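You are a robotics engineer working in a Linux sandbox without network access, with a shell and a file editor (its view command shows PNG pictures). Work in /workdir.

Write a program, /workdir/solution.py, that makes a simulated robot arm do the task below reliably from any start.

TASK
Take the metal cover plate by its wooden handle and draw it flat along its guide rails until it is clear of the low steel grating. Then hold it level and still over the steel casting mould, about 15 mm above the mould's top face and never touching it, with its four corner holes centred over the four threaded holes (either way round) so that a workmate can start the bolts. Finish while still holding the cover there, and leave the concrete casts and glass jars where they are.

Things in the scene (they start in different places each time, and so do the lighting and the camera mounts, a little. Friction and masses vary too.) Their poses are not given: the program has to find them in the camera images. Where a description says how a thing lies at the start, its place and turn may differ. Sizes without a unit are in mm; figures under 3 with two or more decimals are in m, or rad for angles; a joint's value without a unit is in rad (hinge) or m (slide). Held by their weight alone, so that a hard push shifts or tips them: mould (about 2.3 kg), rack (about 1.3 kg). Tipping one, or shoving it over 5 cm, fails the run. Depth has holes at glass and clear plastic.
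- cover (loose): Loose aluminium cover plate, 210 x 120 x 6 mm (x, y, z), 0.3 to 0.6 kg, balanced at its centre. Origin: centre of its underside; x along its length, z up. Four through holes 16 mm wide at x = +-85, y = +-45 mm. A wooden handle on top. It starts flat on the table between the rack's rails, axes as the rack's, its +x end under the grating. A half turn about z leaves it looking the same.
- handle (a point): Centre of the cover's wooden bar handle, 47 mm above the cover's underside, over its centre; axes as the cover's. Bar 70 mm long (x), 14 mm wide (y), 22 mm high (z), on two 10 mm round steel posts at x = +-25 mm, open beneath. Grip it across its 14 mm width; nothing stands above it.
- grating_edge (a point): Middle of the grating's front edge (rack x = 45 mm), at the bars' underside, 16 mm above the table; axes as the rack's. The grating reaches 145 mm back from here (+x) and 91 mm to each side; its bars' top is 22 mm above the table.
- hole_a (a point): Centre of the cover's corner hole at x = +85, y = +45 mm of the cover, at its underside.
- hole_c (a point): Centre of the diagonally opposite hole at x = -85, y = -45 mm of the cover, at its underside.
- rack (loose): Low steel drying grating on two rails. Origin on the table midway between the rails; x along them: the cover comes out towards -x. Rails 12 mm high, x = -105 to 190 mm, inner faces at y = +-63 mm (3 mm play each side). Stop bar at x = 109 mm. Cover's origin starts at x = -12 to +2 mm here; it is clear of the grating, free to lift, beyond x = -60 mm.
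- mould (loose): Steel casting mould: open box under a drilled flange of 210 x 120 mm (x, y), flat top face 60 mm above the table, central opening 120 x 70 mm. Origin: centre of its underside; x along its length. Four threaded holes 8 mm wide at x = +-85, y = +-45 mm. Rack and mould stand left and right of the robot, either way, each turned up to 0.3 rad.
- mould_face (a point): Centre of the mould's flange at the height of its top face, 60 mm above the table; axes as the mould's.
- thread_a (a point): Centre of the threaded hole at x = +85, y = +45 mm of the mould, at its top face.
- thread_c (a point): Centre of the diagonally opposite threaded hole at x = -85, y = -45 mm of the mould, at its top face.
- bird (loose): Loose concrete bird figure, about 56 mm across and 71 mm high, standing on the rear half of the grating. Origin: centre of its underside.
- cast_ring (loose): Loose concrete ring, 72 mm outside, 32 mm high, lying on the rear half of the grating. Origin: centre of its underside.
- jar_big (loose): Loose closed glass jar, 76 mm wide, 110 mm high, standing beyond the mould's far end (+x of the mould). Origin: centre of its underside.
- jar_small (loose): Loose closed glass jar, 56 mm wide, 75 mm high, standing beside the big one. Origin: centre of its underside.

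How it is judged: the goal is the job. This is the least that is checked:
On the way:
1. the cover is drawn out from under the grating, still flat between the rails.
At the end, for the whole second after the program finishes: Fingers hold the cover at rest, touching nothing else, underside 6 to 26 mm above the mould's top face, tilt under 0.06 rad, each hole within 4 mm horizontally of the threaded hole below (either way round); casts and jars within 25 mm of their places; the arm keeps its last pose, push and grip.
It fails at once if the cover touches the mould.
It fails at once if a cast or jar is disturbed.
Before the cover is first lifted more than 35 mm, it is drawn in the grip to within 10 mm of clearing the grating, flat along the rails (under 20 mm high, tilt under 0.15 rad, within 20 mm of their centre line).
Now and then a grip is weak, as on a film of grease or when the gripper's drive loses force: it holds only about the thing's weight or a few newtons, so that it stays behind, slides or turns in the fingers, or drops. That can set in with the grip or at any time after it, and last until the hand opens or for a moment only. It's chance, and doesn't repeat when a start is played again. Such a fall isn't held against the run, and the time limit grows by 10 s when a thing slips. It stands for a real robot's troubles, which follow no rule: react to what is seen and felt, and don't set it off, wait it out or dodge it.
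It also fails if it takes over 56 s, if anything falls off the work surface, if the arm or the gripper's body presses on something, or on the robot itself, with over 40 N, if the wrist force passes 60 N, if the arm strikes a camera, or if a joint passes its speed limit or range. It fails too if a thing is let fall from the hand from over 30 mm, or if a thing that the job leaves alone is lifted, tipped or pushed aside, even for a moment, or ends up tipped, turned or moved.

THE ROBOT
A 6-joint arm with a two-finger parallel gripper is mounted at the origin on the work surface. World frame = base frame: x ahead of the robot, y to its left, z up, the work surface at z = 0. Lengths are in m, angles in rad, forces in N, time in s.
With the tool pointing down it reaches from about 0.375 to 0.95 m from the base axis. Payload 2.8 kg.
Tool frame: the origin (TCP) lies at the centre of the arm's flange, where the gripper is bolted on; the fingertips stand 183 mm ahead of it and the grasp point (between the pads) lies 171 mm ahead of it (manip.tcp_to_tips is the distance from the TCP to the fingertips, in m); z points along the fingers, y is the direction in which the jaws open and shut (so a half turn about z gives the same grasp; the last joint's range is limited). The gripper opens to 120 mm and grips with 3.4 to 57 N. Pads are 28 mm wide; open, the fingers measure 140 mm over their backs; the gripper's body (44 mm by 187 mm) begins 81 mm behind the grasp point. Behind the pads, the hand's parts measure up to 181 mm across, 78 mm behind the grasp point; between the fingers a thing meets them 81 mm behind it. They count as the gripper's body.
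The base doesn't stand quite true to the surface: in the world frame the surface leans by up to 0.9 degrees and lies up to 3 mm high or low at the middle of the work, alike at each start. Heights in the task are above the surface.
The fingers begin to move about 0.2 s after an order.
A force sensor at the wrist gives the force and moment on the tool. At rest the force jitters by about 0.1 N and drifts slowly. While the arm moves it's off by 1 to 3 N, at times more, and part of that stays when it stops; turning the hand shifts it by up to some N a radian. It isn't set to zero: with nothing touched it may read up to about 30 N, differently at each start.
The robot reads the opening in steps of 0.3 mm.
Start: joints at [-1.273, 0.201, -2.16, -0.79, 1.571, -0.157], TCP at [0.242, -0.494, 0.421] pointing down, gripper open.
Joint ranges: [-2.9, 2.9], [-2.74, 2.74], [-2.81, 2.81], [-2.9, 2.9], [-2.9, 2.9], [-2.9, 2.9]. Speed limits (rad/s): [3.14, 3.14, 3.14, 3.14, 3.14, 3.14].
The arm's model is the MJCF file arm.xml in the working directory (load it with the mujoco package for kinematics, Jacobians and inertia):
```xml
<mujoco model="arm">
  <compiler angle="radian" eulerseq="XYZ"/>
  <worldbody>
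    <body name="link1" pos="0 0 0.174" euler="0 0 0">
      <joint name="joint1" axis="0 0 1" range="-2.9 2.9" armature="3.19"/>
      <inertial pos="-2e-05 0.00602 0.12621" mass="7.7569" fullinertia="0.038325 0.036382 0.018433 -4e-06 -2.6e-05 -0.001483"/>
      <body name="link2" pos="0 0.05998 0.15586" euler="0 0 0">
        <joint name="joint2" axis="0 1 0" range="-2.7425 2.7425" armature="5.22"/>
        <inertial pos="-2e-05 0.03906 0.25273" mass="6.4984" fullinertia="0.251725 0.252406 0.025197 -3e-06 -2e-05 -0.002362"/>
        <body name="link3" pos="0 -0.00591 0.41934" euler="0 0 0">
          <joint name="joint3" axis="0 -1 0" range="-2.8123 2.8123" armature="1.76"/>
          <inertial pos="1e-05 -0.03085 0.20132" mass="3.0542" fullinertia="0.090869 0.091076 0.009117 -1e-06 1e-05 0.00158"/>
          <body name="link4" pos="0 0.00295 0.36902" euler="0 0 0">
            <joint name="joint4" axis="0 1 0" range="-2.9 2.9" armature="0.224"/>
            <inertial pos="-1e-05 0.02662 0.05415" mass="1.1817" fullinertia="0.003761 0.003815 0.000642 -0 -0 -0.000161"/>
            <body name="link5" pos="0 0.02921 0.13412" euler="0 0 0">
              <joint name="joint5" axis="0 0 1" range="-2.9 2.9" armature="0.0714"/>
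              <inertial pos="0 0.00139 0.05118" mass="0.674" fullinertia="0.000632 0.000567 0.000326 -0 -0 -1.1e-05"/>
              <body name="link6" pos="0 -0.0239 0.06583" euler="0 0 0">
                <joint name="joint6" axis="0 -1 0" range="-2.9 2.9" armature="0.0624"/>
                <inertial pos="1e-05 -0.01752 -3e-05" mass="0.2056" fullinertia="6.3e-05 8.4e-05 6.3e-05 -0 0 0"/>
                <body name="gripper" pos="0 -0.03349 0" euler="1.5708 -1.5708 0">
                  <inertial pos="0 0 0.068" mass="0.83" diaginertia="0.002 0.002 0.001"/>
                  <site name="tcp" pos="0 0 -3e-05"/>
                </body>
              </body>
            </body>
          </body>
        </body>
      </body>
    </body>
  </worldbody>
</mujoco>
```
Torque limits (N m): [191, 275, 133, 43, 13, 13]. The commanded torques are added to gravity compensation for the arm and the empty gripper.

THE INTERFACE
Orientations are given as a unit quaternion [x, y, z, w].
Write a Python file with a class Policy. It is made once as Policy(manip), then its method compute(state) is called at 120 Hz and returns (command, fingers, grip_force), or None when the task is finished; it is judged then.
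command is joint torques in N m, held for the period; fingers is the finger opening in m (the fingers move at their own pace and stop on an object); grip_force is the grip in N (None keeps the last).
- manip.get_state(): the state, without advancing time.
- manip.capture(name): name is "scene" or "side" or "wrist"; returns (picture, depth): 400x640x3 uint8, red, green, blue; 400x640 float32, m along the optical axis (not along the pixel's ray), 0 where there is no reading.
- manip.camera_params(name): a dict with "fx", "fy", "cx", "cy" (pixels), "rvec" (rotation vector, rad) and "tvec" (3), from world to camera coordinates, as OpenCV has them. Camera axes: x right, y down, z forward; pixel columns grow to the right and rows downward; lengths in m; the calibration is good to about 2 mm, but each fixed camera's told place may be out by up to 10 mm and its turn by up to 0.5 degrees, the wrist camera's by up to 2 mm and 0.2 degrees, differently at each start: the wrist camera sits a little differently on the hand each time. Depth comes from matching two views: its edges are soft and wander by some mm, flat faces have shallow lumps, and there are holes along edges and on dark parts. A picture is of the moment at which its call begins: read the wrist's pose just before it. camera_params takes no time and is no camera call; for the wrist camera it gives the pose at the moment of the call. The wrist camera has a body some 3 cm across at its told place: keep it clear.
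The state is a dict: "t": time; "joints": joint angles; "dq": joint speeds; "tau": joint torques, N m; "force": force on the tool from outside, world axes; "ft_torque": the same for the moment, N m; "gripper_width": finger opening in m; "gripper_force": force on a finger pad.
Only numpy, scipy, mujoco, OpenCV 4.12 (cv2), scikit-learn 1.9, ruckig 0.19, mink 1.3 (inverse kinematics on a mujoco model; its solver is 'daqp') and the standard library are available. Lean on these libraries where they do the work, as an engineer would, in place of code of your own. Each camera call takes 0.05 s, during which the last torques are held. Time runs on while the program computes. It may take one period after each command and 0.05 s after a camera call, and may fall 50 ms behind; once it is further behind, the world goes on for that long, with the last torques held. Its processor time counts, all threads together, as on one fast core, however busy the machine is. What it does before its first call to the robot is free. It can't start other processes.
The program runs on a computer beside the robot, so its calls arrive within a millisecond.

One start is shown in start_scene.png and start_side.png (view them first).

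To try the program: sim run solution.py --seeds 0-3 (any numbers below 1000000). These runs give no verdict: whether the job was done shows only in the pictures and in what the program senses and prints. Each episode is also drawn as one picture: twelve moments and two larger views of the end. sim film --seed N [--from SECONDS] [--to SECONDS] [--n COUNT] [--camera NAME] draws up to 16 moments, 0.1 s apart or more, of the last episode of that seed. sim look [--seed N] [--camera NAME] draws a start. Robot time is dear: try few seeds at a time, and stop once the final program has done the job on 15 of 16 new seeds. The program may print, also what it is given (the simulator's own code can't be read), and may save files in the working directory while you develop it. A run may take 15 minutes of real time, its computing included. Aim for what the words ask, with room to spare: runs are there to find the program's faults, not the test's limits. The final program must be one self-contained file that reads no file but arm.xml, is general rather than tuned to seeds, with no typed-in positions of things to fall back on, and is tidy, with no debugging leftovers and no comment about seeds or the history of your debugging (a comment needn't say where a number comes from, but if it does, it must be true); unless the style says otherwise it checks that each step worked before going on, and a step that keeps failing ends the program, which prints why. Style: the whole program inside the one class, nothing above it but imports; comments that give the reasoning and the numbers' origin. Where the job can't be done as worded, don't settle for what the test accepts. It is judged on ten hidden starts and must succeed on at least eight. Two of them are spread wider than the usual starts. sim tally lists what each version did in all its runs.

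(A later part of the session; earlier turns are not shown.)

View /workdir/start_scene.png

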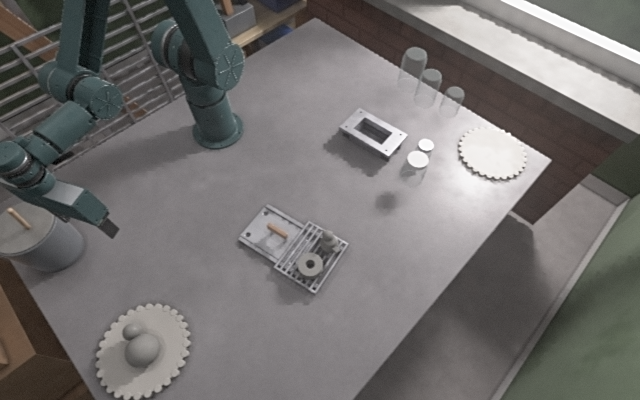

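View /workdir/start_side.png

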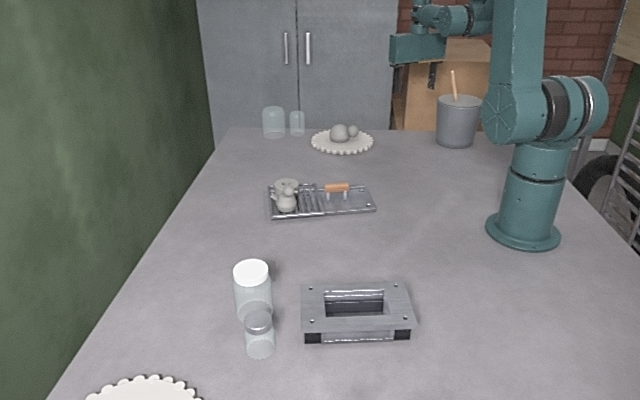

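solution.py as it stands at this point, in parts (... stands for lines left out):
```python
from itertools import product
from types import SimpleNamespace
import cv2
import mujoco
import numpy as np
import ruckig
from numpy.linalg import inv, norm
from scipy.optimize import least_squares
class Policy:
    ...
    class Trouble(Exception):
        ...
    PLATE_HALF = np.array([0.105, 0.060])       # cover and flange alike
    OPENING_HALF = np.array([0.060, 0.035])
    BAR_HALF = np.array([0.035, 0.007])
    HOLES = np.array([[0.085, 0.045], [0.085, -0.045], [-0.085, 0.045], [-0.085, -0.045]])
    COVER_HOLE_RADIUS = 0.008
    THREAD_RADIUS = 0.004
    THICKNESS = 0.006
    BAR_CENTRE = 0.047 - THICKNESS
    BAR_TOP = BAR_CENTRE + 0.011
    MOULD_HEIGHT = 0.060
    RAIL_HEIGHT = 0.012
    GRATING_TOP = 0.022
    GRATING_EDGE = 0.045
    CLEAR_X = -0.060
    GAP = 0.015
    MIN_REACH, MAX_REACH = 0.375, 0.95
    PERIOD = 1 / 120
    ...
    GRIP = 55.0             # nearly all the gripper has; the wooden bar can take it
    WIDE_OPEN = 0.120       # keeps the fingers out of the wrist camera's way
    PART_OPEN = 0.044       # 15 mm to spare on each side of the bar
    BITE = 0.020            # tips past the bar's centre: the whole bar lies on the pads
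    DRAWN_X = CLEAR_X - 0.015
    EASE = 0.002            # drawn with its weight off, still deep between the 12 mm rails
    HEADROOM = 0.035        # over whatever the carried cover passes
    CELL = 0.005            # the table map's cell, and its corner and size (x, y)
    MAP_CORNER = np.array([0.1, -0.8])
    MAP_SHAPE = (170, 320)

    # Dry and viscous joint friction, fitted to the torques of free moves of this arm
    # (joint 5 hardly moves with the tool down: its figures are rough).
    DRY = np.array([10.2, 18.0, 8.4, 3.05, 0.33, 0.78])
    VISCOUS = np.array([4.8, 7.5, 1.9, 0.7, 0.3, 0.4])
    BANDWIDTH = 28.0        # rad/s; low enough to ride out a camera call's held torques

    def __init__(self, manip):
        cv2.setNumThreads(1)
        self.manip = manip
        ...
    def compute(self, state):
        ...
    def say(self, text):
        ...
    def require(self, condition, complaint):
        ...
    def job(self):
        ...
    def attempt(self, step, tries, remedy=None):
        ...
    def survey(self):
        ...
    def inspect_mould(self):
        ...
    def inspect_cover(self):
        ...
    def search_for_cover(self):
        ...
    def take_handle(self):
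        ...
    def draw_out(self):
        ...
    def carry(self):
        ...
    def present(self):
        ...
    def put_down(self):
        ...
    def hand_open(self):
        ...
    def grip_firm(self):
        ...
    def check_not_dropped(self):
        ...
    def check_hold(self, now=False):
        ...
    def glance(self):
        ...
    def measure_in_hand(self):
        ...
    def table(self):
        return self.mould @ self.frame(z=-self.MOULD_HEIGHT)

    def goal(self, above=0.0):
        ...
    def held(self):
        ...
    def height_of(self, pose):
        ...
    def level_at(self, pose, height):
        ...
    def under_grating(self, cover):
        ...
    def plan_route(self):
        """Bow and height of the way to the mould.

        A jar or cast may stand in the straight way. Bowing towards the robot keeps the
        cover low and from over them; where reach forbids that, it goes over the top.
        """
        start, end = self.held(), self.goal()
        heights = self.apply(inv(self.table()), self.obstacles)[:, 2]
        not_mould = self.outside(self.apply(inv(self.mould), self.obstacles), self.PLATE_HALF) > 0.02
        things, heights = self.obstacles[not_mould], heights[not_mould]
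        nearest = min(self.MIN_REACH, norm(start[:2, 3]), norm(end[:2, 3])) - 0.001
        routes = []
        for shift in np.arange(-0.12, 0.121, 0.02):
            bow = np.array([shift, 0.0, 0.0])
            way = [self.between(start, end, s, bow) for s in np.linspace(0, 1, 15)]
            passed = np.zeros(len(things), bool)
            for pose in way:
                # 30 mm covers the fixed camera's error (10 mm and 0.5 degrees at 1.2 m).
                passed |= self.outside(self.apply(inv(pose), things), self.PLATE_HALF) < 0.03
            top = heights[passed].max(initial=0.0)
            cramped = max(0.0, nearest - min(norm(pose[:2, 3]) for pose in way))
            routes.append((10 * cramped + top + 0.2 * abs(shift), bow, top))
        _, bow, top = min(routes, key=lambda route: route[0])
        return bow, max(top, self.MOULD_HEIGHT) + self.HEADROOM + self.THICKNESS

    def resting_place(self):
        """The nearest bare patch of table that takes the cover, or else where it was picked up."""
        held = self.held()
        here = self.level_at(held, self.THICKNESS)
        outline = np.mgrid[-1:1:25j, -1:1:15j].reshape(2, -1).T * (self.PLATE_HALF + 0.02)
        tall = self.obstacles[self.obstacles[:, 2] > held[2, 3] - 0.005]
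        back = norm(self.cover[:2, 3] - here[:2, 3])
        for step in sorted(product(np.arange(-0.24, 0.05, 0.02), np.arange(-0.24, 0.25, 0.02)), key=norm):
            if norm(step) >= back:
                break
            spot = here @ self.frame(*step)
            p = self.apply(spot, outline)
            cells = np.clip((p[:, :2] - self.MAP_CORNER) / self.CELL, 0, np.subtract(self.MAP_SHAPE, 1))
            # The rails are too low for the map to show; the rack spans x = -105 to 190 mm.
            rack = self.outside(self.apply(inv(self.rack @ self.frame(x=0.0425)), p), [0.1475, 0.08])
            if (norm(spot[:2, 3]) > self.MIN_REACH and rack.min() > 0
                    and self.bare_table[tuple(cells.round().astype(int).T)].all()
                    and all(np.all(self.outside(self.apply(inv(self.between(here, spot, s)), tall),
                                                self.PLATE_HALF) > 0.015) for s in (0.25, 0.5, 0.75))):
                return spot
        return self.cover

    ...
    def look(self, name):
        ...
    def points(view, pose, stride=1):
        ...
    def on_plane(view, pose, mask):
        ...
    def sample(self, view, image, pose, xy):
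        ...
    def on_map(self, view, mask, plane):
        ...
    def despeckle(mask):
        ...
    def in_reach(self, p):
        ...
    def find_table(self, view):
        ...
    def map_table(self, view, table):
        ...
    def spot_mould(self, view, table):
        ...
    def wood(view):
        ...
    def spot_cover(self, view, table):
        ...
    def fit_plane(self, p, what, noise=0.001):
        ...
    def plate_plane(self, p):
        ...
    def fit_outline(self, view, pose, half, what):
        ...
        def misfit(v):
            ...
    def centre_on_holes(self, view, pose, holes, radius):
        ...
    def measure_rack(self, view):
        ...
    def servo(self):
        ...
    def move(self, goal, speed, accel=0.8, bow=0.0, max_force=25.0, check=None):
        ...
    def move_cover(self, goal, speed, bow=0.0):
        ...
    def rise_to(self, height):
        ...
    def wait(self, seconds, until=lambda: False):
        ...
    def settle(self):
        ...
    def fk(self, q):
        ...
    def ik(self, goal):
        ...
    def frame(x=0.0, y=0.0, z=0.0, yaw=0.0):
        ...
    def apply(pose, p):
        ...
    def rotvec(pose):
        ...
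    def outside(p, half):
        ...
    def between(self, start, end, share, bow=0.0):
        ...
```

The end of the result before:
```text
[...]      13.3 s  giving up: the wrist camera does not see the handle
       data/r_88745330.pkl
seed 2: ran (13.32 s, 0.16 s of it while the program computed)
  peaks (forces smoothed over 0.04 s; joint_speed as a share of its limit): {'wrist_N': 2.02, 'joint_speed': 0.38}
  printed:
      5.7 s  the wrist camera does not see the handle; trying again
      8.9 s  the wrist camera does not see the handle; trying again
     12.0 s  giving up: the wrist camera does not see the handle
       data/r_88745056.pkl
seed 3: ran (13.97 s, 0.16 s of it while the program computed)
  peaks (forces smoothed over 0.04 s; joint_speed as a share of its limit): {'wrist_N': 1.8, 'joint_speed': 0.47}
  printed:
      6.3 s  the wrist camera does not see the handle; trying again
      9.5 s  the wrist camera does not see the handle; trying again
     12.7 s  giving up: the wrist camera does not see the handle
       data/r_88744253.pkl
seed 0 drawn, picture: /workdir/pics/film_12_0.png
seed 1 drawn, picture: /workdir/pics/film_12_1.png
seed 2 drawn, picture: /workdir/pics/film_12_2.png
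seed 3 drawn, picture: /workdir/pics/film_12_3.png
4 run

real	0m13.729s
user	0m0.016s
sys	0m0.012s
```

```bash
cd /workdir; python - <<'E'
s=open('solution.py').read()
def R(a,b):
    global s
    assert s.count(a)==1,a
    s=s.replace(a,b)
R('''        return self.mould @ self.frame(z=-self.MOULD_HEIGHT)
''','''        """The table's plane as the mould shows it, with the robot's origin and heading."""
        base = inv(self.mould)
        return self.mould @ self.frame(*base[:2, 3], -self.MOULD_HEIGHT, np.arctan2(base[1, 0], base[0, 0]))
''')
R('''        heights = self.apply(inv(self.table()), self.obstacles)[:, 2]
''','')
R("things, heights = self.obstacles[not_mould], heights[not_mould]","things = self.obstacles[not_mould]")
R("heights[passed].max","things[passed, 2].max")
R("> held[2, 3] - 0.005]","> self.height_of(held) - 0.005]")
open('solution.py','w').write(s)
E
rm data/r_*; cat solution.py tail.txt > dev.py; time sim run dev.py --seeds 0-3
```

```text
seed 0: ran (33.16 s, 0.26 s of it while the program computed)
  peaks (forces smoothed over 0.04 s; joint_speed as a share of its limit): {'wrist_N': 6.97, 'joint_speed': 0.51}
  printed:
      t 11.4 route 0.0 0.121 cover [0.475 0.123] mould [ 0.54  -0.197  0.059]
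     19.0 s  the cover will not settle over the holes; letting go safely to grip afresh
      t 27.4 route 0.0 0.121 cover [ 0.559 -0.339] mould [ 0.54  -0.197  0.059]
     31.8 s  holding the cover 15.2 mm over the mould, worst hole 0.6 mm off as measured
      glance max [ 0.6  0.5  0.1  3.2  2.2  4.3 15.5]
      draw x0 1.2 y,z,yaw,pitch [-0.6  6.1  2.9 -3.8] [ 1.1  8.8 17.1  4.2] F [4.4 2.9 6.8]
       data/r_13919547.pkl
seed 1: stopped at 56.00 s: out of time (56.0 s, 0.16 s of it while the program computed)
  peaks (forces smoothed over 0.04 s; joint_speed as a share of its limit): {'wrist_N': 7.79, 'joint_speed': 0.5}
  printed:
      t 11.7 route -0.02 0.101 cover [ 0.366 -0.212] mould [0.506 0.347 0.062]
     19.1 s  the cover will not settle over the holes; letting go safely to grip afresh
      t 27.5 route 0.0 0.101 cover [0.498 0.21 ] mould [0.506 0.347 0.062]
     33.7 s  the cover will not settle over the holes; letting go safely to grip afresh
      t 42.1 route -0.02 0.101 cover [0.5   0.211] mould [0.506 0.347 0.062]
     48.9 s  the cover will not settle over the holes; letting go safely to grip afresh
seed 2: ran (30.52 s, 0.15 s of it while the program computed)
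  peaks (forces smoothed over 0.04 s; joint_speed as a share of its limit): {'wrist_N': 4.96, 'joint_speed': 0.38}
  printed:
      t 9.7 route 0.0 0.101 cover [0.479 0.142] mould [ 0.481 -0.165  0.058]
     16.3 s  the cover will not settle over the holes; letting go safely to grip afresh
      t 24.8 route 0.0 0.101 cover [ 0.423 -0.298] mould [ 0.481 -0.165  0.058]
     29.2 s  holding the cover 15.0 mm over the mould, worst hole 0.8 mm off as measured
      glance max [ 0.5  0.4  0.1  2.5  2.2  2.6 16.5]
      draw x0 -3.3 y,z,yaw,pitch [-0.6  6.   0.3 -3.6] [0.5 8.2 3.2 1.3] F [3.9 2.5 5.1]
       data/r_13925328.pkl
seed 3: ran (17.62 s, 0.16 s of it while the program computed)
  peaks (forces smoothed over 0.04 s; joint_speed as a share of its limit): {'wrist_N': 6.48, 'joint_speed': 0.47}
  printed:
      t 11.1 route -0.02 0.101 cover [ 0.364 -0.195] mould [0.509 0.181 0.061]
     16.3 s  holding the cover 15.0 mm over the mould, worst hole 0.6 mm off as measured
      glance max [ 0.4  0.1  0.1  4.2  3.1  1.2 14.8]
      draw x0 -10.9 y,z,yaw,pitch [-1.2  6.3 -3.2 -5. ] [0.2 8.6 1.5 0.3] F [5.2 3.4 5.9]
       data/r_13898415.pkl
seed 0 drawn, picture: /workdir/pics/film_16_0.png
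seed 1 drawn, picture: /workdir/pics/film_16_1.png
seed 2 drawn, picture: /workdir/pics/film_16_2.png
seed 3 drawn, picture: /workdir/pics/film_16_3.png
4 run

real	1m16.112s
user	0m0.037s
sys	0m0.010s
```

```bash
cd /workdir; python - <<'E'
import pickle,glob,numpy as np
np.set_printoptions(precision=2,suppress=True,linewidth=220)
D=pickle.load(open('data/r_13919547.pkl','rb'));L=D['L']
for r in L[(L[:,0]>14.5)&(L[:,0]<18)][::5]: print('%.2f'%r[0],r[1:7]*1e3,r[7:13]*1e3,r[18:21]*1e3)
for t in np.arange(0,19,1.): k=(L[:,0]>=t)&(L[:,0]<t+1);print(t,abs(L[k,1:7]).max(0)*1e3,abs(L[k,18:21]).max(0)*1e3)
E
```

View /workdir/pics/film_16_3.png

```text
14.51 [-0.   -0.18  0.53 -0.57  6.45  0.2 ] [-154.13   75.52  182.62   94.49    0.36 -304.14] [0.38 0.21 0.42]
14.55 [-0.31  0.56 -0.37  0.24  5.98 -0.03] [-111.3    58.56  132.63   56.54   -0.02 -218.17] [-0.03  0.21 -0.5 ]
14.64 [-0.17  0.13  0.17  0.48  6.21 -0.15] [-32.25  30.4    8.37  46.63   0.02 -66.61] [ 0.17  0.2  -0.1 ]
14.68 [-0.4  -0.3   1.32 -0.61  5.88 -0.15] [-16.82   2.45  26.6   16.26  -0.12 -26.69] [ 0.55 -0.18  0.8 ]
14.72 [-0.39 -0.1   0.68 -0.39  5.59 -0.15] [-5.88 -0.17 19.16  0.11 -0.3  -4.86] [ 0.32 -0.06  0.4 ]
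14.77 [-0.25  0.48 -0.7   0.68  5.86 -0.19] [ 0.44  0.44  0.02 -0.22 -0.66 -0.12] [-0.16  0.31 -0.67]
14.86 [-0.46  0.19 -0.24 -1.42  5.54 -0.18] [-0.3  47.87 -0.42 -0.11 -0.22 -0.42] [0.05 0.03 0.09]
14.90 [-0.37  0.1  -0.68 -3.04  5.68 -0.17] [  0.18  89.65   0.32 -85.2   -0.11   0.42] [0.01 0.13 0.3 ]
14.94 [-0.33  0.37 -1.35 -2.62  5.68 -0.14] [  -0.04  143.3   -23.53 -180.76   -0.28    0.3 ] [-0.23  0.28 -0.19]
14.98 [-0.31  0.26 -1.38 -1.5   5.45 -0.1 ] [  -0.23  182.71  -33.32 -228.72    0.04   -0.24] [-0.3   0.32 -0.36]
15.07 [-0.15 -0.81  0.15 -2.24  5.43  0.  ] [  -0.38  198.5   -19.8  -240.67    0.58    0.43] [0.3  0.09 0.97]
15.12 [-0.11 -0.68  0.3  -2.57  5.34  0.05] [  -0.13  190.79  -15.33 -225.21   -0.11    0.1 ] [0.37 0.07 1.01]
15.16 [-0.08  0.32 -0.64 -1.75  5.31  0.1 ] [   0.61  199.25  -14.75 -242.48   -0.26   -0.53] [-0.01  0.3  -0.06]
15.20 [-0.02  0.78 -1.39 -0.19  5.16  0.14] [   0.03  211.01  -24.16 -252.39   -0.57   -0.01] [-0.35  0.51 -0.9 ]
15.29 [ 0.1  -0.52  0.79 -1.05  5.09  0.24] [  -0.68  202.91   -8.74 -220.05    0.1    -0.07] [0.5  0.12 0.78]
15.33 [ 0.11 -0.64  0.81 -1.89  4.97  0.29] [   0.56  177.57    0.01 -189.74    0.02    0.29] [0.56 0.09 1.02]
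15.38 [ 0.21  0.22 -0.37 -0.96  4.95  0.33] [  -0.5   143.38   -0.57 -178.79    0.05    0.02] [ 0.09  0.41 -0.06]
15.42 [ 0.28  0.66 -1.11  0.48  4.97  0.36] [   0.04   97.93    0.38 -123.47    0.18    0.14] [-0.24  0.64 -0.85]
15.51 [ 0.25  0.14 -0.14 -1.45  4.92  0.38] [-0.71  8.48  0.64 -0.51  0.13  0.31] [0.2  0.37 0.17]
15.55 [ 0.19  0.3  -0.24 -1.41  4.86  0.38] [-0.26  0.55 -0.49  0.03 -0.29  0.1 ] [0.15 0.36 0.04]
15.59 [ 0.21  0.69 -0.85 -0.8   4.85  0.39] [ 0.14 -0.34 -0.46 -0.29 -0.5   0.17] [-0.11  0.52 -0.52]
15.63 [ 0.25  0.73 -0.88 -0.83  4.94  0.39] [ 0.23  0.19  0.41  0.08  0.11 -0.51] [-0.11  0.55 -0.55]
15.68 [ 0.22  0.48 -0.48 -1.24  4.89  0.38] [-0.28  0.19  0.21  0.25  0.2   0.45] [ 0.06  0.44 -0.19]
15.72 [ 0.2   0.42 -0.4  -1.27  4.85  0.38] [-0.17  0.06 -0.11  0.03 -0.34 -0.74] [ 0.08  0.4  -0.12]
15.76 [ 0.22  0.58 -0.66 -1.01  4.89  0.39] [-0.04  0.22  0.39 -0.1  -0.02  0.59] [-0.02  0.48 -0.35]
15.80 [ 0.24  0.64 -0.75 -0.95  4.91  0.38] [ 0.14 -0.68  0.09  0.13 -0.05  0.05] [-0.06  0.51 -0.42]
15.84 [ 0.22  0.55 -0.59 -1.12  4.88  0.38] [ 0.75 -0.26 -0.01  0.49 -0.26 -0.09] [ 0.01  0.46 -0.28]
15.88 [ 0.21  0.49 -0.51 -1.18  4.87  0.38] [ 0.02  0.14  0.2  -0.41  0.07 -0.18] [ 0.04  0.44 -0.21]
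15.93 [ 0.22  0.54 -0.6  -1.08  4.89  0.38] [ 0.5  -0.11  0.4  -0.43  0.74  0.18] [ 0.    0.47 -0.3 ]
15.97 [ 0.23  0.59 -0.67 -1.02  4.9   0.38] [ 0.1   0.07 -0.31  0.3   0.67 -0.23] [-0.02  0.48 -0.35]
16.01 [ 0.22  0.56 -0.62 -1.08  4.88  0.38] [ 0.3   0.23  0.16 -0.32 -0.    0.16] [-0.    0.47 -0.31]
16.05 [ 0.22  0.53 -0.56 -1.13  4.88  0.38] [-0.47  0.27  0.02  0.28 -0.01  0.82] [ 0.02  0.45 -0.26]
16.09 [ 0.22  0.52 -0.6  -1.07  4.9   0.38] [-0.46  8.05  0.4  -0.17  0.12  0.27] [ 0.    0.46 -0.28]
16.13 [ 0.22  0.22 -0.7  -0.95  4.85  0.39] [  0.17  -0.27 -13.13   0.01  -0.46  -0.27] [-0.03  0.47 -0.17]
16.27 [ 0.21  0.22  0.18 -1.04  4.91  0.39] [ -0.34   0.7   -0.07 -17.04  -0.18  -0.26] [0.28 0.3  0.15]
16.32 [0.34 0.23 0.3  0.24 4.96 0.75] [ 13.22  17.05  -0.01 -45.76  -0.4   -0.19] [ 0.29  0.39 -0.08]
16.36 [ 0.09 -0.42  0.24  2.21  5.24  2.22] [ 23.89  26.63   0.08 -58.2   -0.44   0.62] [ 0.16  0.31 -0.12]
16.45 [-1.19 -1.54  1.06  2.63  3.9  -0.86] [-0.24 -0.57 -0.28  0.19 -0.66 -0.1 ] [ 0.18 -0.61  0.71]
16.49 [-0.82 -1.38  0.96  2.86  4.52 -0.85] [ 0.37  0.41 -0.16 -0.22  0.09  0.05] [ 0.21 -0.36  0.54]
16.53 [-0.62 -1.26  0.57  3.17  4.8  -0.86] [-0.28 -0.54 -0.39  0.37  0.75  0.41] [ 0.1  -0.14  0.27]
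16.57 [-0.85 -1.25  0.7   3.04  4.31 -0.85] [-0.16  0.42 -0.24  0.38  0.38  0.35] [ 0.09 -0.32  0.34]
16.62 [-0.91 -1.38  0.93  2.84  4.29 -0.85] [-0.33  0.28  0.35 -0.08  0.33  0.67] [ 0.18 -0.41  0.54]
16.66 [-0.75 -1.17  0.96  2.75  4.56 -0.86] [ -0.38 -12.04  -0.26   0.77  -0.03   0.12] [ 0.22 -0.31  0.44]
16.70 [-0.78 -0.52  0.81  3.03  4.56 -0.86] [-0.04 -1.84  0.18 -0.1   0.32 -0.02] [ 0.13 -0.28 -0.03]
16.74 [-0.87 -0.43  0.52  3.23  4.27 -0.85] [-6.3  -0.21 -0.55 -0.4  -0.69  0.2 ] [-0.01 -0.28 -0.22]
16.78 [-0.52 -0.6   0.82  2.92  4.22 -0.85] [-6.74 -0.1  -0.13  0.05  0.3   0.07] [ 0.18 -0.16  0.03]
16.82 [-0.19 -0.73  0.98  2.78  4.92 -0.86] [-0.41 -0.1  -0.14  0.6   0.4  -0.04] [0.33 0.01 0.19]
16.87 [-0.36 -0.64  0.81  2.97  4.39 -0.85] [-0.05  0.59  0.26  0.28  0.37 -0.06] [ 0.21 -0.06  0.05]
16.91 [-0.49 -0.52  0.7   3.07  4.24 -0.85] [-0.    0.23 -0.28  0.2   0.01  0.19] [ 0.14 -0.11 -0.08]
16.95 [-0.35 -0.59  0.78  2.97  4.53 -0.85] [ 0.29 -0.2  -0.27  0.19 -0.2   0.09] [ 0.21 -0.05  0.01]
16.99 [-0.33 -0.66  0.87  2.89  4.55 -0.85] [-0.12 -0.41 -0.2   0.11  0.4   0.26] [ 0.25 -0.05  0.1 ]
17.03 [-0.42 -0.64  0.65  2.65  4.38 -0.85] [-0.04 -0.32 11.59 31.76  0.22  0.22] [ 0.16 -0.07  0.06]
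17.18 [-0.4  -0.69  0.43  0.68  4.37 -0.85] [ 0.3  -6.95  0.09 -0.28  0.4   0.01] [ 0.19 -0.08  0.4 ]
17.22 [-0.4  -0.3   0.39  0.64  4.49 -1.03] [-13.1   -0.47   0.47   0.04   0.34  -0.02] [ 0.16 -0.05  0.18]
17.26 [-0.03 -0.1  -0.1   0.23  4.45 -0.84] [-21.25  -0.46  -0.29   0.69  -0.22 -55.4 ] [ 0.08  0.23 -0.02]
17.35 [ 1.35 -0.22 -0.39 -1.08  6.1   1.38] [ 0.21  0.06 -0.05 -0.3  -0.07  0.02] [0.36 1.07 0.21]
17.39 [ 0.99 -0.16 -0.46 -0.99  5.71  1.4 ] [ 0.89  0.61 -0.18  0.22  0.36 -0.14] [0.25 0.88 0.13]
17.43 [ 0.88 -0.08 -0.51 -0.93  5.41  1.4 ] [ 0.42 -0.41 -0.9  -0.3   0.02 -0.46] [0.2  0.81 0.07]
17.48 [ 1.08 -0.13 -0.49 -0.98  5.92  1.39] [ 0.36 -0.53 -0.17  0.06 -0.6  -0.81] [0.26 0.95 0.11]
17.52 [ 1.08 -0.17 -0.45 -1.02  5.89  1.39] [ 9.14 -0.58 -0.16  0.07  0.8   0.44] [0.28 0.93 0.15]
17.56 [ 0.59 -0.15 -0.47 -0.99  5.85  1.4 ] [ 4.78  0.65  0.37  0.09 -0.29  0.13] [0.17 0.67 0.13]
17.60 [ 0.35 -0.11 -0.46 -0.98  5.3   1.4 ] [-0.28 -0.2   0.46  0.51 -0.59  0.25] [0.11 0.51 0.1 ]
17.64 [ 0.56 -0.14 -0.48 -0.98  5.88  1.39] [ 0.95  0.26 -0.1   0.06 -0.53 -0.1 ] [0.16 0.66 0.12]
17.68 [ 0.64 -0.16 -0.48 -0.99  5.93  1.39] [ 0.2  -0.07 -0.14 -0.16  0.13  0.4 ] [0.18 0.71 0.13]
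17.73 [ 0.49 -0.14 -0.47 -0.99  5.64  1.4 ] [-0.03 -0.72  0.39 -0.62  0.17  0.28] [0.14 0.61 0.12]
17.77 [ 0.5  -0.13 -0.47 -0.99  5.67  1.4 ] [-0.14  0.09  0.4  -0.42  0.11 -0.26] [0.15 0.61 0.11]
17.81 [ 0.58 -0.14 -0.48 -0.99  5.84  1.39] [-0.07 -0.22  0.32  0.16 -0.37 -0.31] [0.16 0.67 0.12]
17.85 [ 0.55 -0.14 -0.47 -0.99  5.76  1.4 ] [ 0.27  0.17  0.25  0.7   0.19 -0.22] [0.16 0.65 0.12]
17.89 [ 0.51 -0.14 -0.47 -0.99  5.69  1.4 ] [-0.35  0.1  -0.   -0.43  0.24 -0.5 ] [0.15 0.62 0.12]
17.93 [ 0.54 -0.14 -0.47 -0.99  5.76  1.4 ] [ 5.13 -0.15 -0.5   0.04 -0.55 -0.1 ] [0.16 0.64 0.12]
0.0 [0.57 0.52 0.91 1.72 0.86 1.95] [0.24 0.39 0.34]
1.0 [0.29 0.22 0.45 0.9  0.61 0.12] [0.19 0.1  0.2 ]
2.0 [1.35 0.83 1.39 3.01 7.78 3.81] [0.42 0.55 0.77]
3.0 [0.46 2.34 1.36 1.99 6.43 0.34] [0.54 0.2  1.42]
4.0 [1.98 0.95 1.09 2.24 6.98 1.33] [0.49 1.53 0.9 ]
5.0 [0.28 0.42 0.64 2.57 5.16 0.24] [0.22 0.42 0.45]
6.0 [0.97 0.87 1.27 2.97 5.21 3.77] [0.24 0.39 0.8 ]
7.0 [0.11 1.22 2.04 1.58 1.65 0.37] [0.92 0.13 1.14]
8.0 [0.16 0.37 0.82 0.35 3.12 1.13] [0.34 0.27 0.37]
9.0 [0.14 2.31 1.04 3.69 3.12 1.4 ] [0.23 0.23 1.45]
10.0 [1.36 1.59 1.18 3.59 1.3  4.22] [0.68 0.76 1.53]
11.0 [0.61 1.14 1.25 2.8  1.45 0.73] [0.66 0.27 0.66]
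12.0 [0.89 1.13 0.76 0.99 1.33 1.59] [0.33 0.42 0.69]
13.0 [0.96 1.29 0.78 1.48 3.11 1.82] [0.34 0.45 1.03]
14.0 [0.47 0.72 1.49 3.1  6.59 1.15] [0.56 0.45 0.9 ]
15.0 [0.29 0.93 1.39 2.57 5.49 0.39] [0.63 0.64 1.16]
16.0 [1.2  1.56 1.14 3.25 5.3  2.22] [0.33 0.61 0.71]
17.0 [1.35 0.69 0.87 2.89 6.15 1.48] [0.36 1.07 0.4 ]
18.0 [0.3  0.28 0.48 0.99 5.94 1.95] [0.2  0.49 0.12]
```

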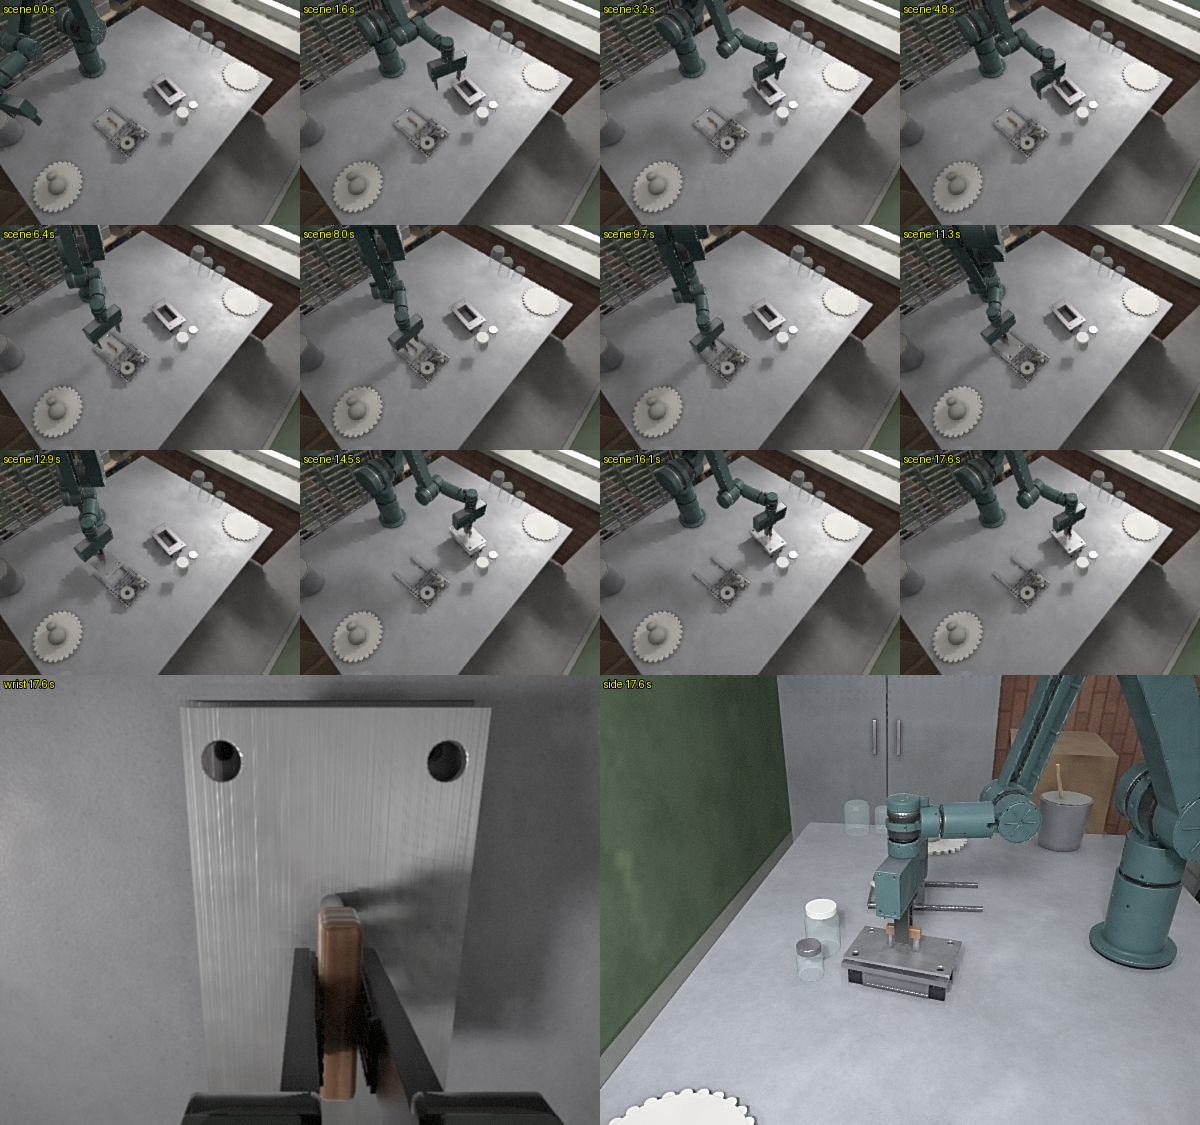

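```bash
cd /workdir; cat > ov.py <<'E'
import pickle,glob,sys,numpy as np,cv2
from solution import Policy as P
rows=[]
for f in sys.argv[1:]:
    D=pickle.load(open(f,'rb'));r=[]
    vm=[v for w,t,v in D['views'] if w=='inspect_mould'][-1]
    for v in(vm,D['last']):
        im=np.clip(v.rgb[0:120,190:510,::-1]*(150/np.percentile(v.rgb[40:120,250:450],60)),0,255).astype('u1')
        im=cv2.resize(im,None,fx=3,fy=3,interpolation=cv2.INTER_CUBIC)
        for T,rad,col in[(D['mould'],.004,(0,0,255))]+([(v.tool@D['in_hand'],.008,(0,255,0))] if v is not vm else []):
            a=np.linspace(0,6.28,16)
            for h in P.HOLES[:2]:
                p=P.apply(v.to_camera@T,h+rad*np.c_[np.cos(a),np.sin(a)]);u=(p[:,:2]/p[:,2:]*v.focal+v.centre-[190,0])*3+1
                for x in u:cv2.circle(im,tuple(x.round().astype(int)),1,col,-1)
        r.append(im)
    rows.append(np.hstack(r))
cv2.imwrite('a.png',np.vstack(rows))
E
python ov.py data/r_*
```

View /workdir/a.png

```bash
cd /workdir; sim film --seed 3 --from 15.8 --to 17.6 --n 6 --camera wrist
```

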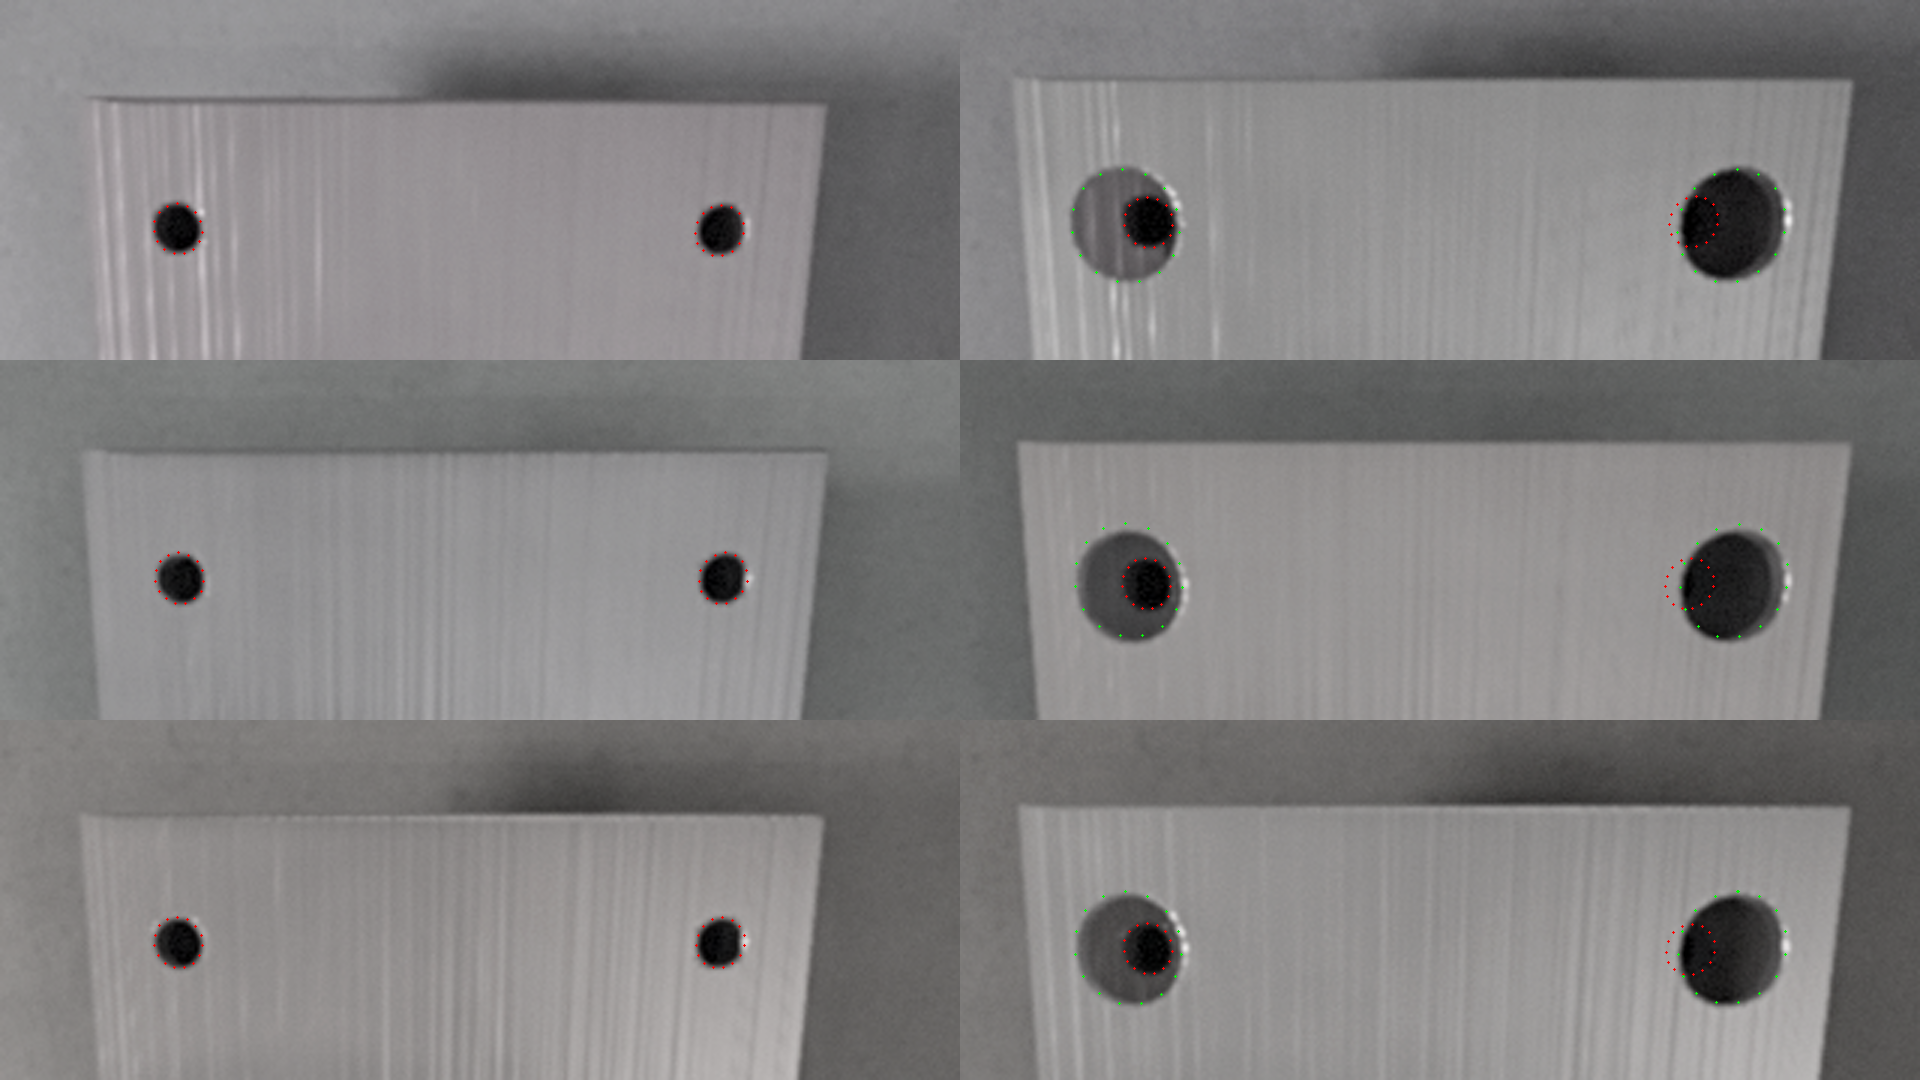

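```text
picture: /workdir/pics/part_0_3.png
```

View /workdir/pics/part_0_3.png

```bash
cd /workdir; python - <<'E'
import cv2,numpy as np
cv2.imwrite('b.png',np.vstack([cv2.resize(cv2.imread(f'pics/film_16_{i}.png')[675:815,150:530],None,fx=3,fy=3,interpolation=cv2.INTER_CUBIC) for i in(0,2,3)]))
E
```

View /workdir/b.png

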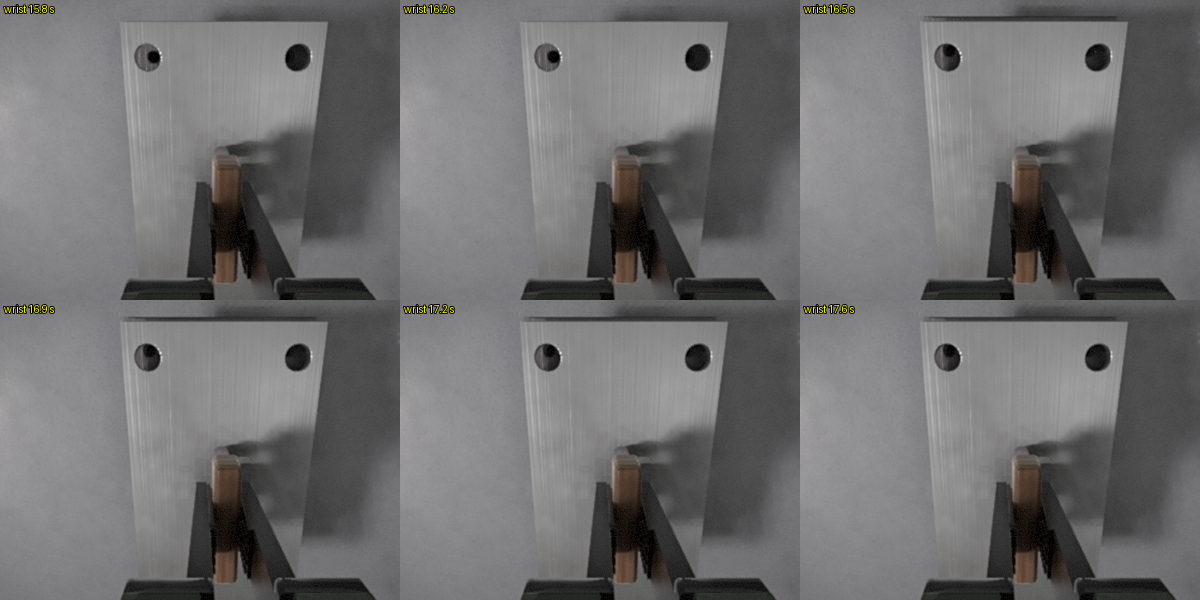

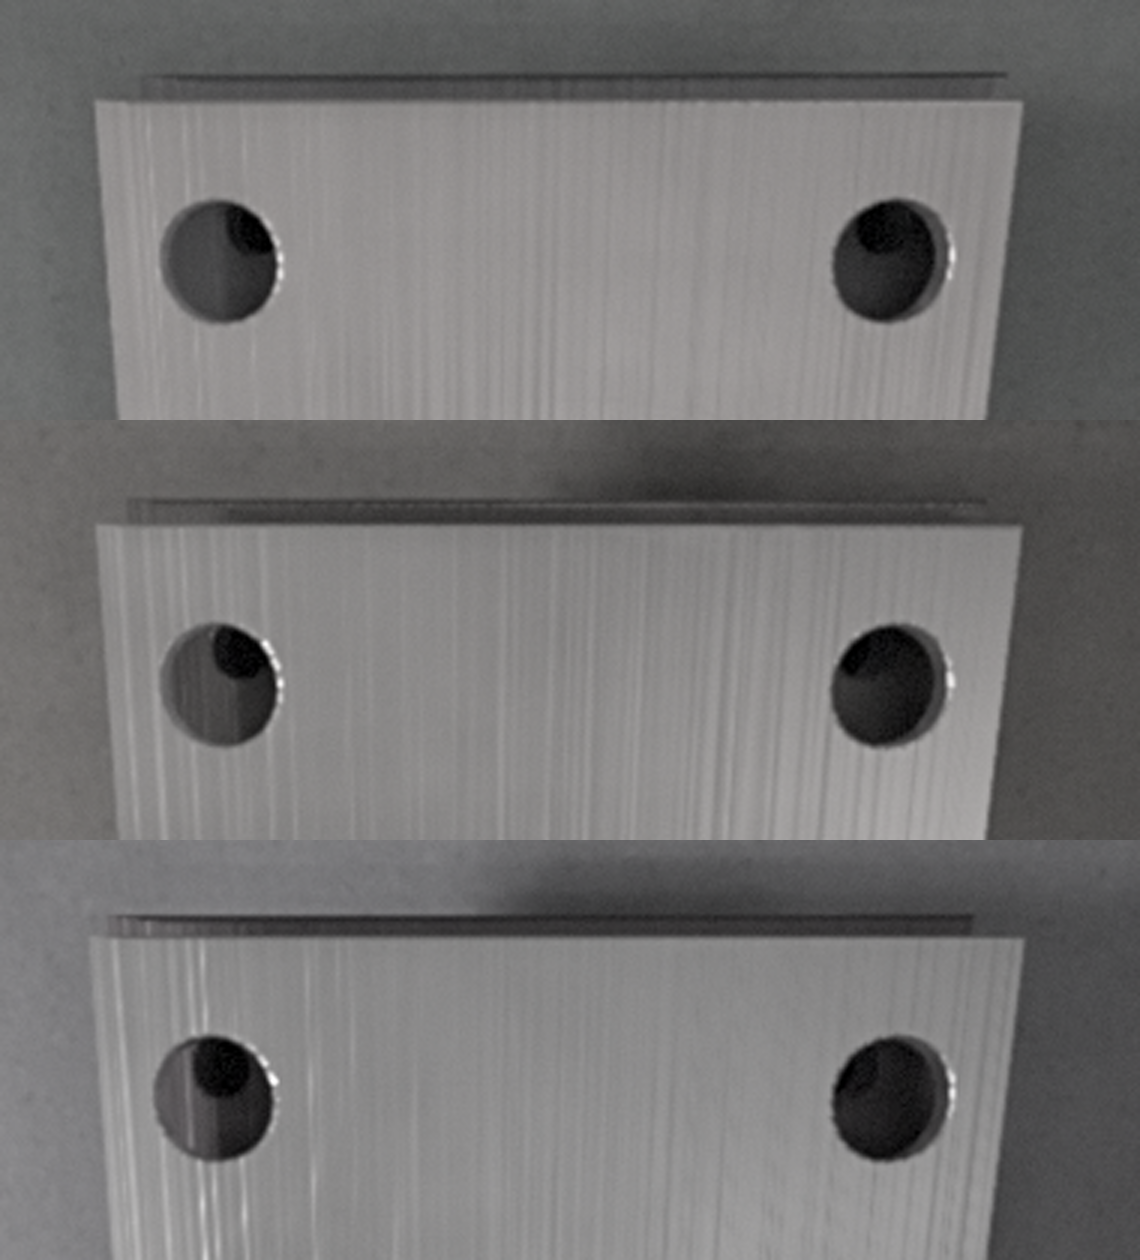

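```bash
cd /workdir; sed -i 's/3.05, 0.33, 0.78/3.05, 0.8, 0.78/' solution.py
cat > t2.txt <<'E'

import pickle
_P=Policy
class Policy(_P):
    fin=False
    def job(s):
        yield from s.survey(); yield from s.inspect_mould()
        if K==0:
            s.rec=[]
            for a in(.08,-.08):
                T=np.eye(4);T[:3,:3]=cv2.Rodrigues(np.array([a,0,0.]))[0]
                yield from s.move(s.goal(.02)@s.grasp@T,.05)
            r=np.array(s.rec);r=r[abs(r[:,0])>.02];print('j5',np.linalg.lstsq(np.c_[np.sign(r[:,0]),r[:,0]],r[:,1])[0])
        yield from s.move(s.goal(.02)@s.grasp,.1); yield from s.settle()
        s.fin=s.state['t'];yield from s.wait(1.)
        v=s.look('wrist');v.rays=None;pickle.dump((v,s.mould,s.state),open('data/h_%s.pkl'%K,'wb'));yield
        print(s.state['t'])
    def servo(s):
        t=super().servo()
        if hasattr(s,'rec'): s.rec.append((s.state['dq'][4],t[4]))
        return K*np.array([0,-15,7,-2.6,0,0])*min(1,(s.state['t']-s.fin)/.3) if s.fin else t
E
for k in 0 1 -1; do (cat solution.py; echo "K=$k"; cat t2.txt) > h.py; sim run h.py --seeds 3 | tee o.txt; cp $(grep -o '/workdir/pics/film[^ ]*' o.txt) data/h_$k.png; done
cat > hm.py <<'E'
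import pickle,numpy as np,cv2,mujoco
from numpy.linalg import inv
from solution import Policy as P
from scipy.optimize import least_squares
np.set_printoptions(precision=2,suppress=True,linewidth=200)
class M:
    tcp_to_tips=.1827
    def get_state(s):return dict(joints=np.zeros(6))
p=P(M())
for k in(0,1,-1):
    v,mould,st=pickle.load(open(f'data/h_{k}.pkl','rb'));im=cv2.imread(f'data/h_{k}.png')[675:,:600];g=im.mean(2)
    def cen(g,us):
        o=[]
        for u in us:
            for r in(24,13,12):
                yy,xx=np.mgrid[:g.shape[0],:g.shape[1]];b=np.hypot(xx-u[0],yy-u[1])<r;b&=g<.55*np.percentile(g[b],75);u=np.array([xx[b].mean(),yy[b].mean()])
            o.append(u)
        return np.array(o)
    C=v.to_camera@v.tool
    def proj(q):x=P.apply(C@inv(p.fk(q))@mould,P.HOLES);return x[:,:2]/x[:,2:]*v.focal+v.centre
    q=st['joints'];u0=cen(v.rgb.mean(2),proj(q));s=450/400
    u1=(cen(g,(u0-v.centre)*s+[299.5,224.5])-[299.5,224.5])/s+v.centre
    print(k,(u1-u0).ravel())
    cv2.imwrite('b.png',np.hstack([im,cv2.warpAffine(v.rgb[...,::-1],np.c_[np.eye(2)*s,np.array([299.5,224.5])-np.array(v.centre)*s],(600,450))]))
p.fk(q);mujoco.mj_forward(p.model,p.data);G=p.data.qfrc_bias.copy();print(G);print('pred',(proj(q-G/[1e9,5340,2360,1040,1e9,1e9])-proj(q)).ravel())
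E
python hm.py
```

View /workdir/b.png

```text
seed 3: ran (9.22 s, 0.16 s of it while the program computed)
  peaks (forces smoothed over 0.04 s; joint_speed as a share of its limit): {'wrist_N': 1.38, 'joint_speed': 0.47}
  printed:
    j5 [0.96344214 0.27196564]
    7.925
seed 3 drawn, picture: /workdir/pics/film_17_3.png
1 run
seed 3: ran (6.78 s, 0.15 s of it while the program computed)
  peaks (forces smoothed over 0.04 s; joint_speed as a share of its limit): {'wrist_N': 1.38, 'joint_speed': 0.47}
  printed:
    5.475
seed 3 drawn, picture: /workdir/pics/film_18_3.png
1 run
seed 3: ran (6.78 s, 0.15 s of it while the program computed)
  peaks (forces smoothed over 0.04 s; joint_speed as a share of its limit): {'wrist_N': 1.38, 'joint_speed': 0.47}
  printed:
    5.475
seed 3 drawn, picture: /workdir/pics/film_19_3.png
1 run
0 [-0.04  0.42 -0.79  0.41  0.08 -1.08 -0.81 -1.28]
1 [ 0.63  1.24 -1.09  1.29  0.56 -1.39 -0.88 -1.24]
-1 [-5.57 -9.04 -1.17 -8.97 -3.42 -3.73 -2.25 -4.11]
[  0.   -28.6   10.    -3.9    0.01   0.  ]
pred [-5.93 -9.89 -0.16 -9.89 -4.03 -2.28 -1.35 -2.72]
```

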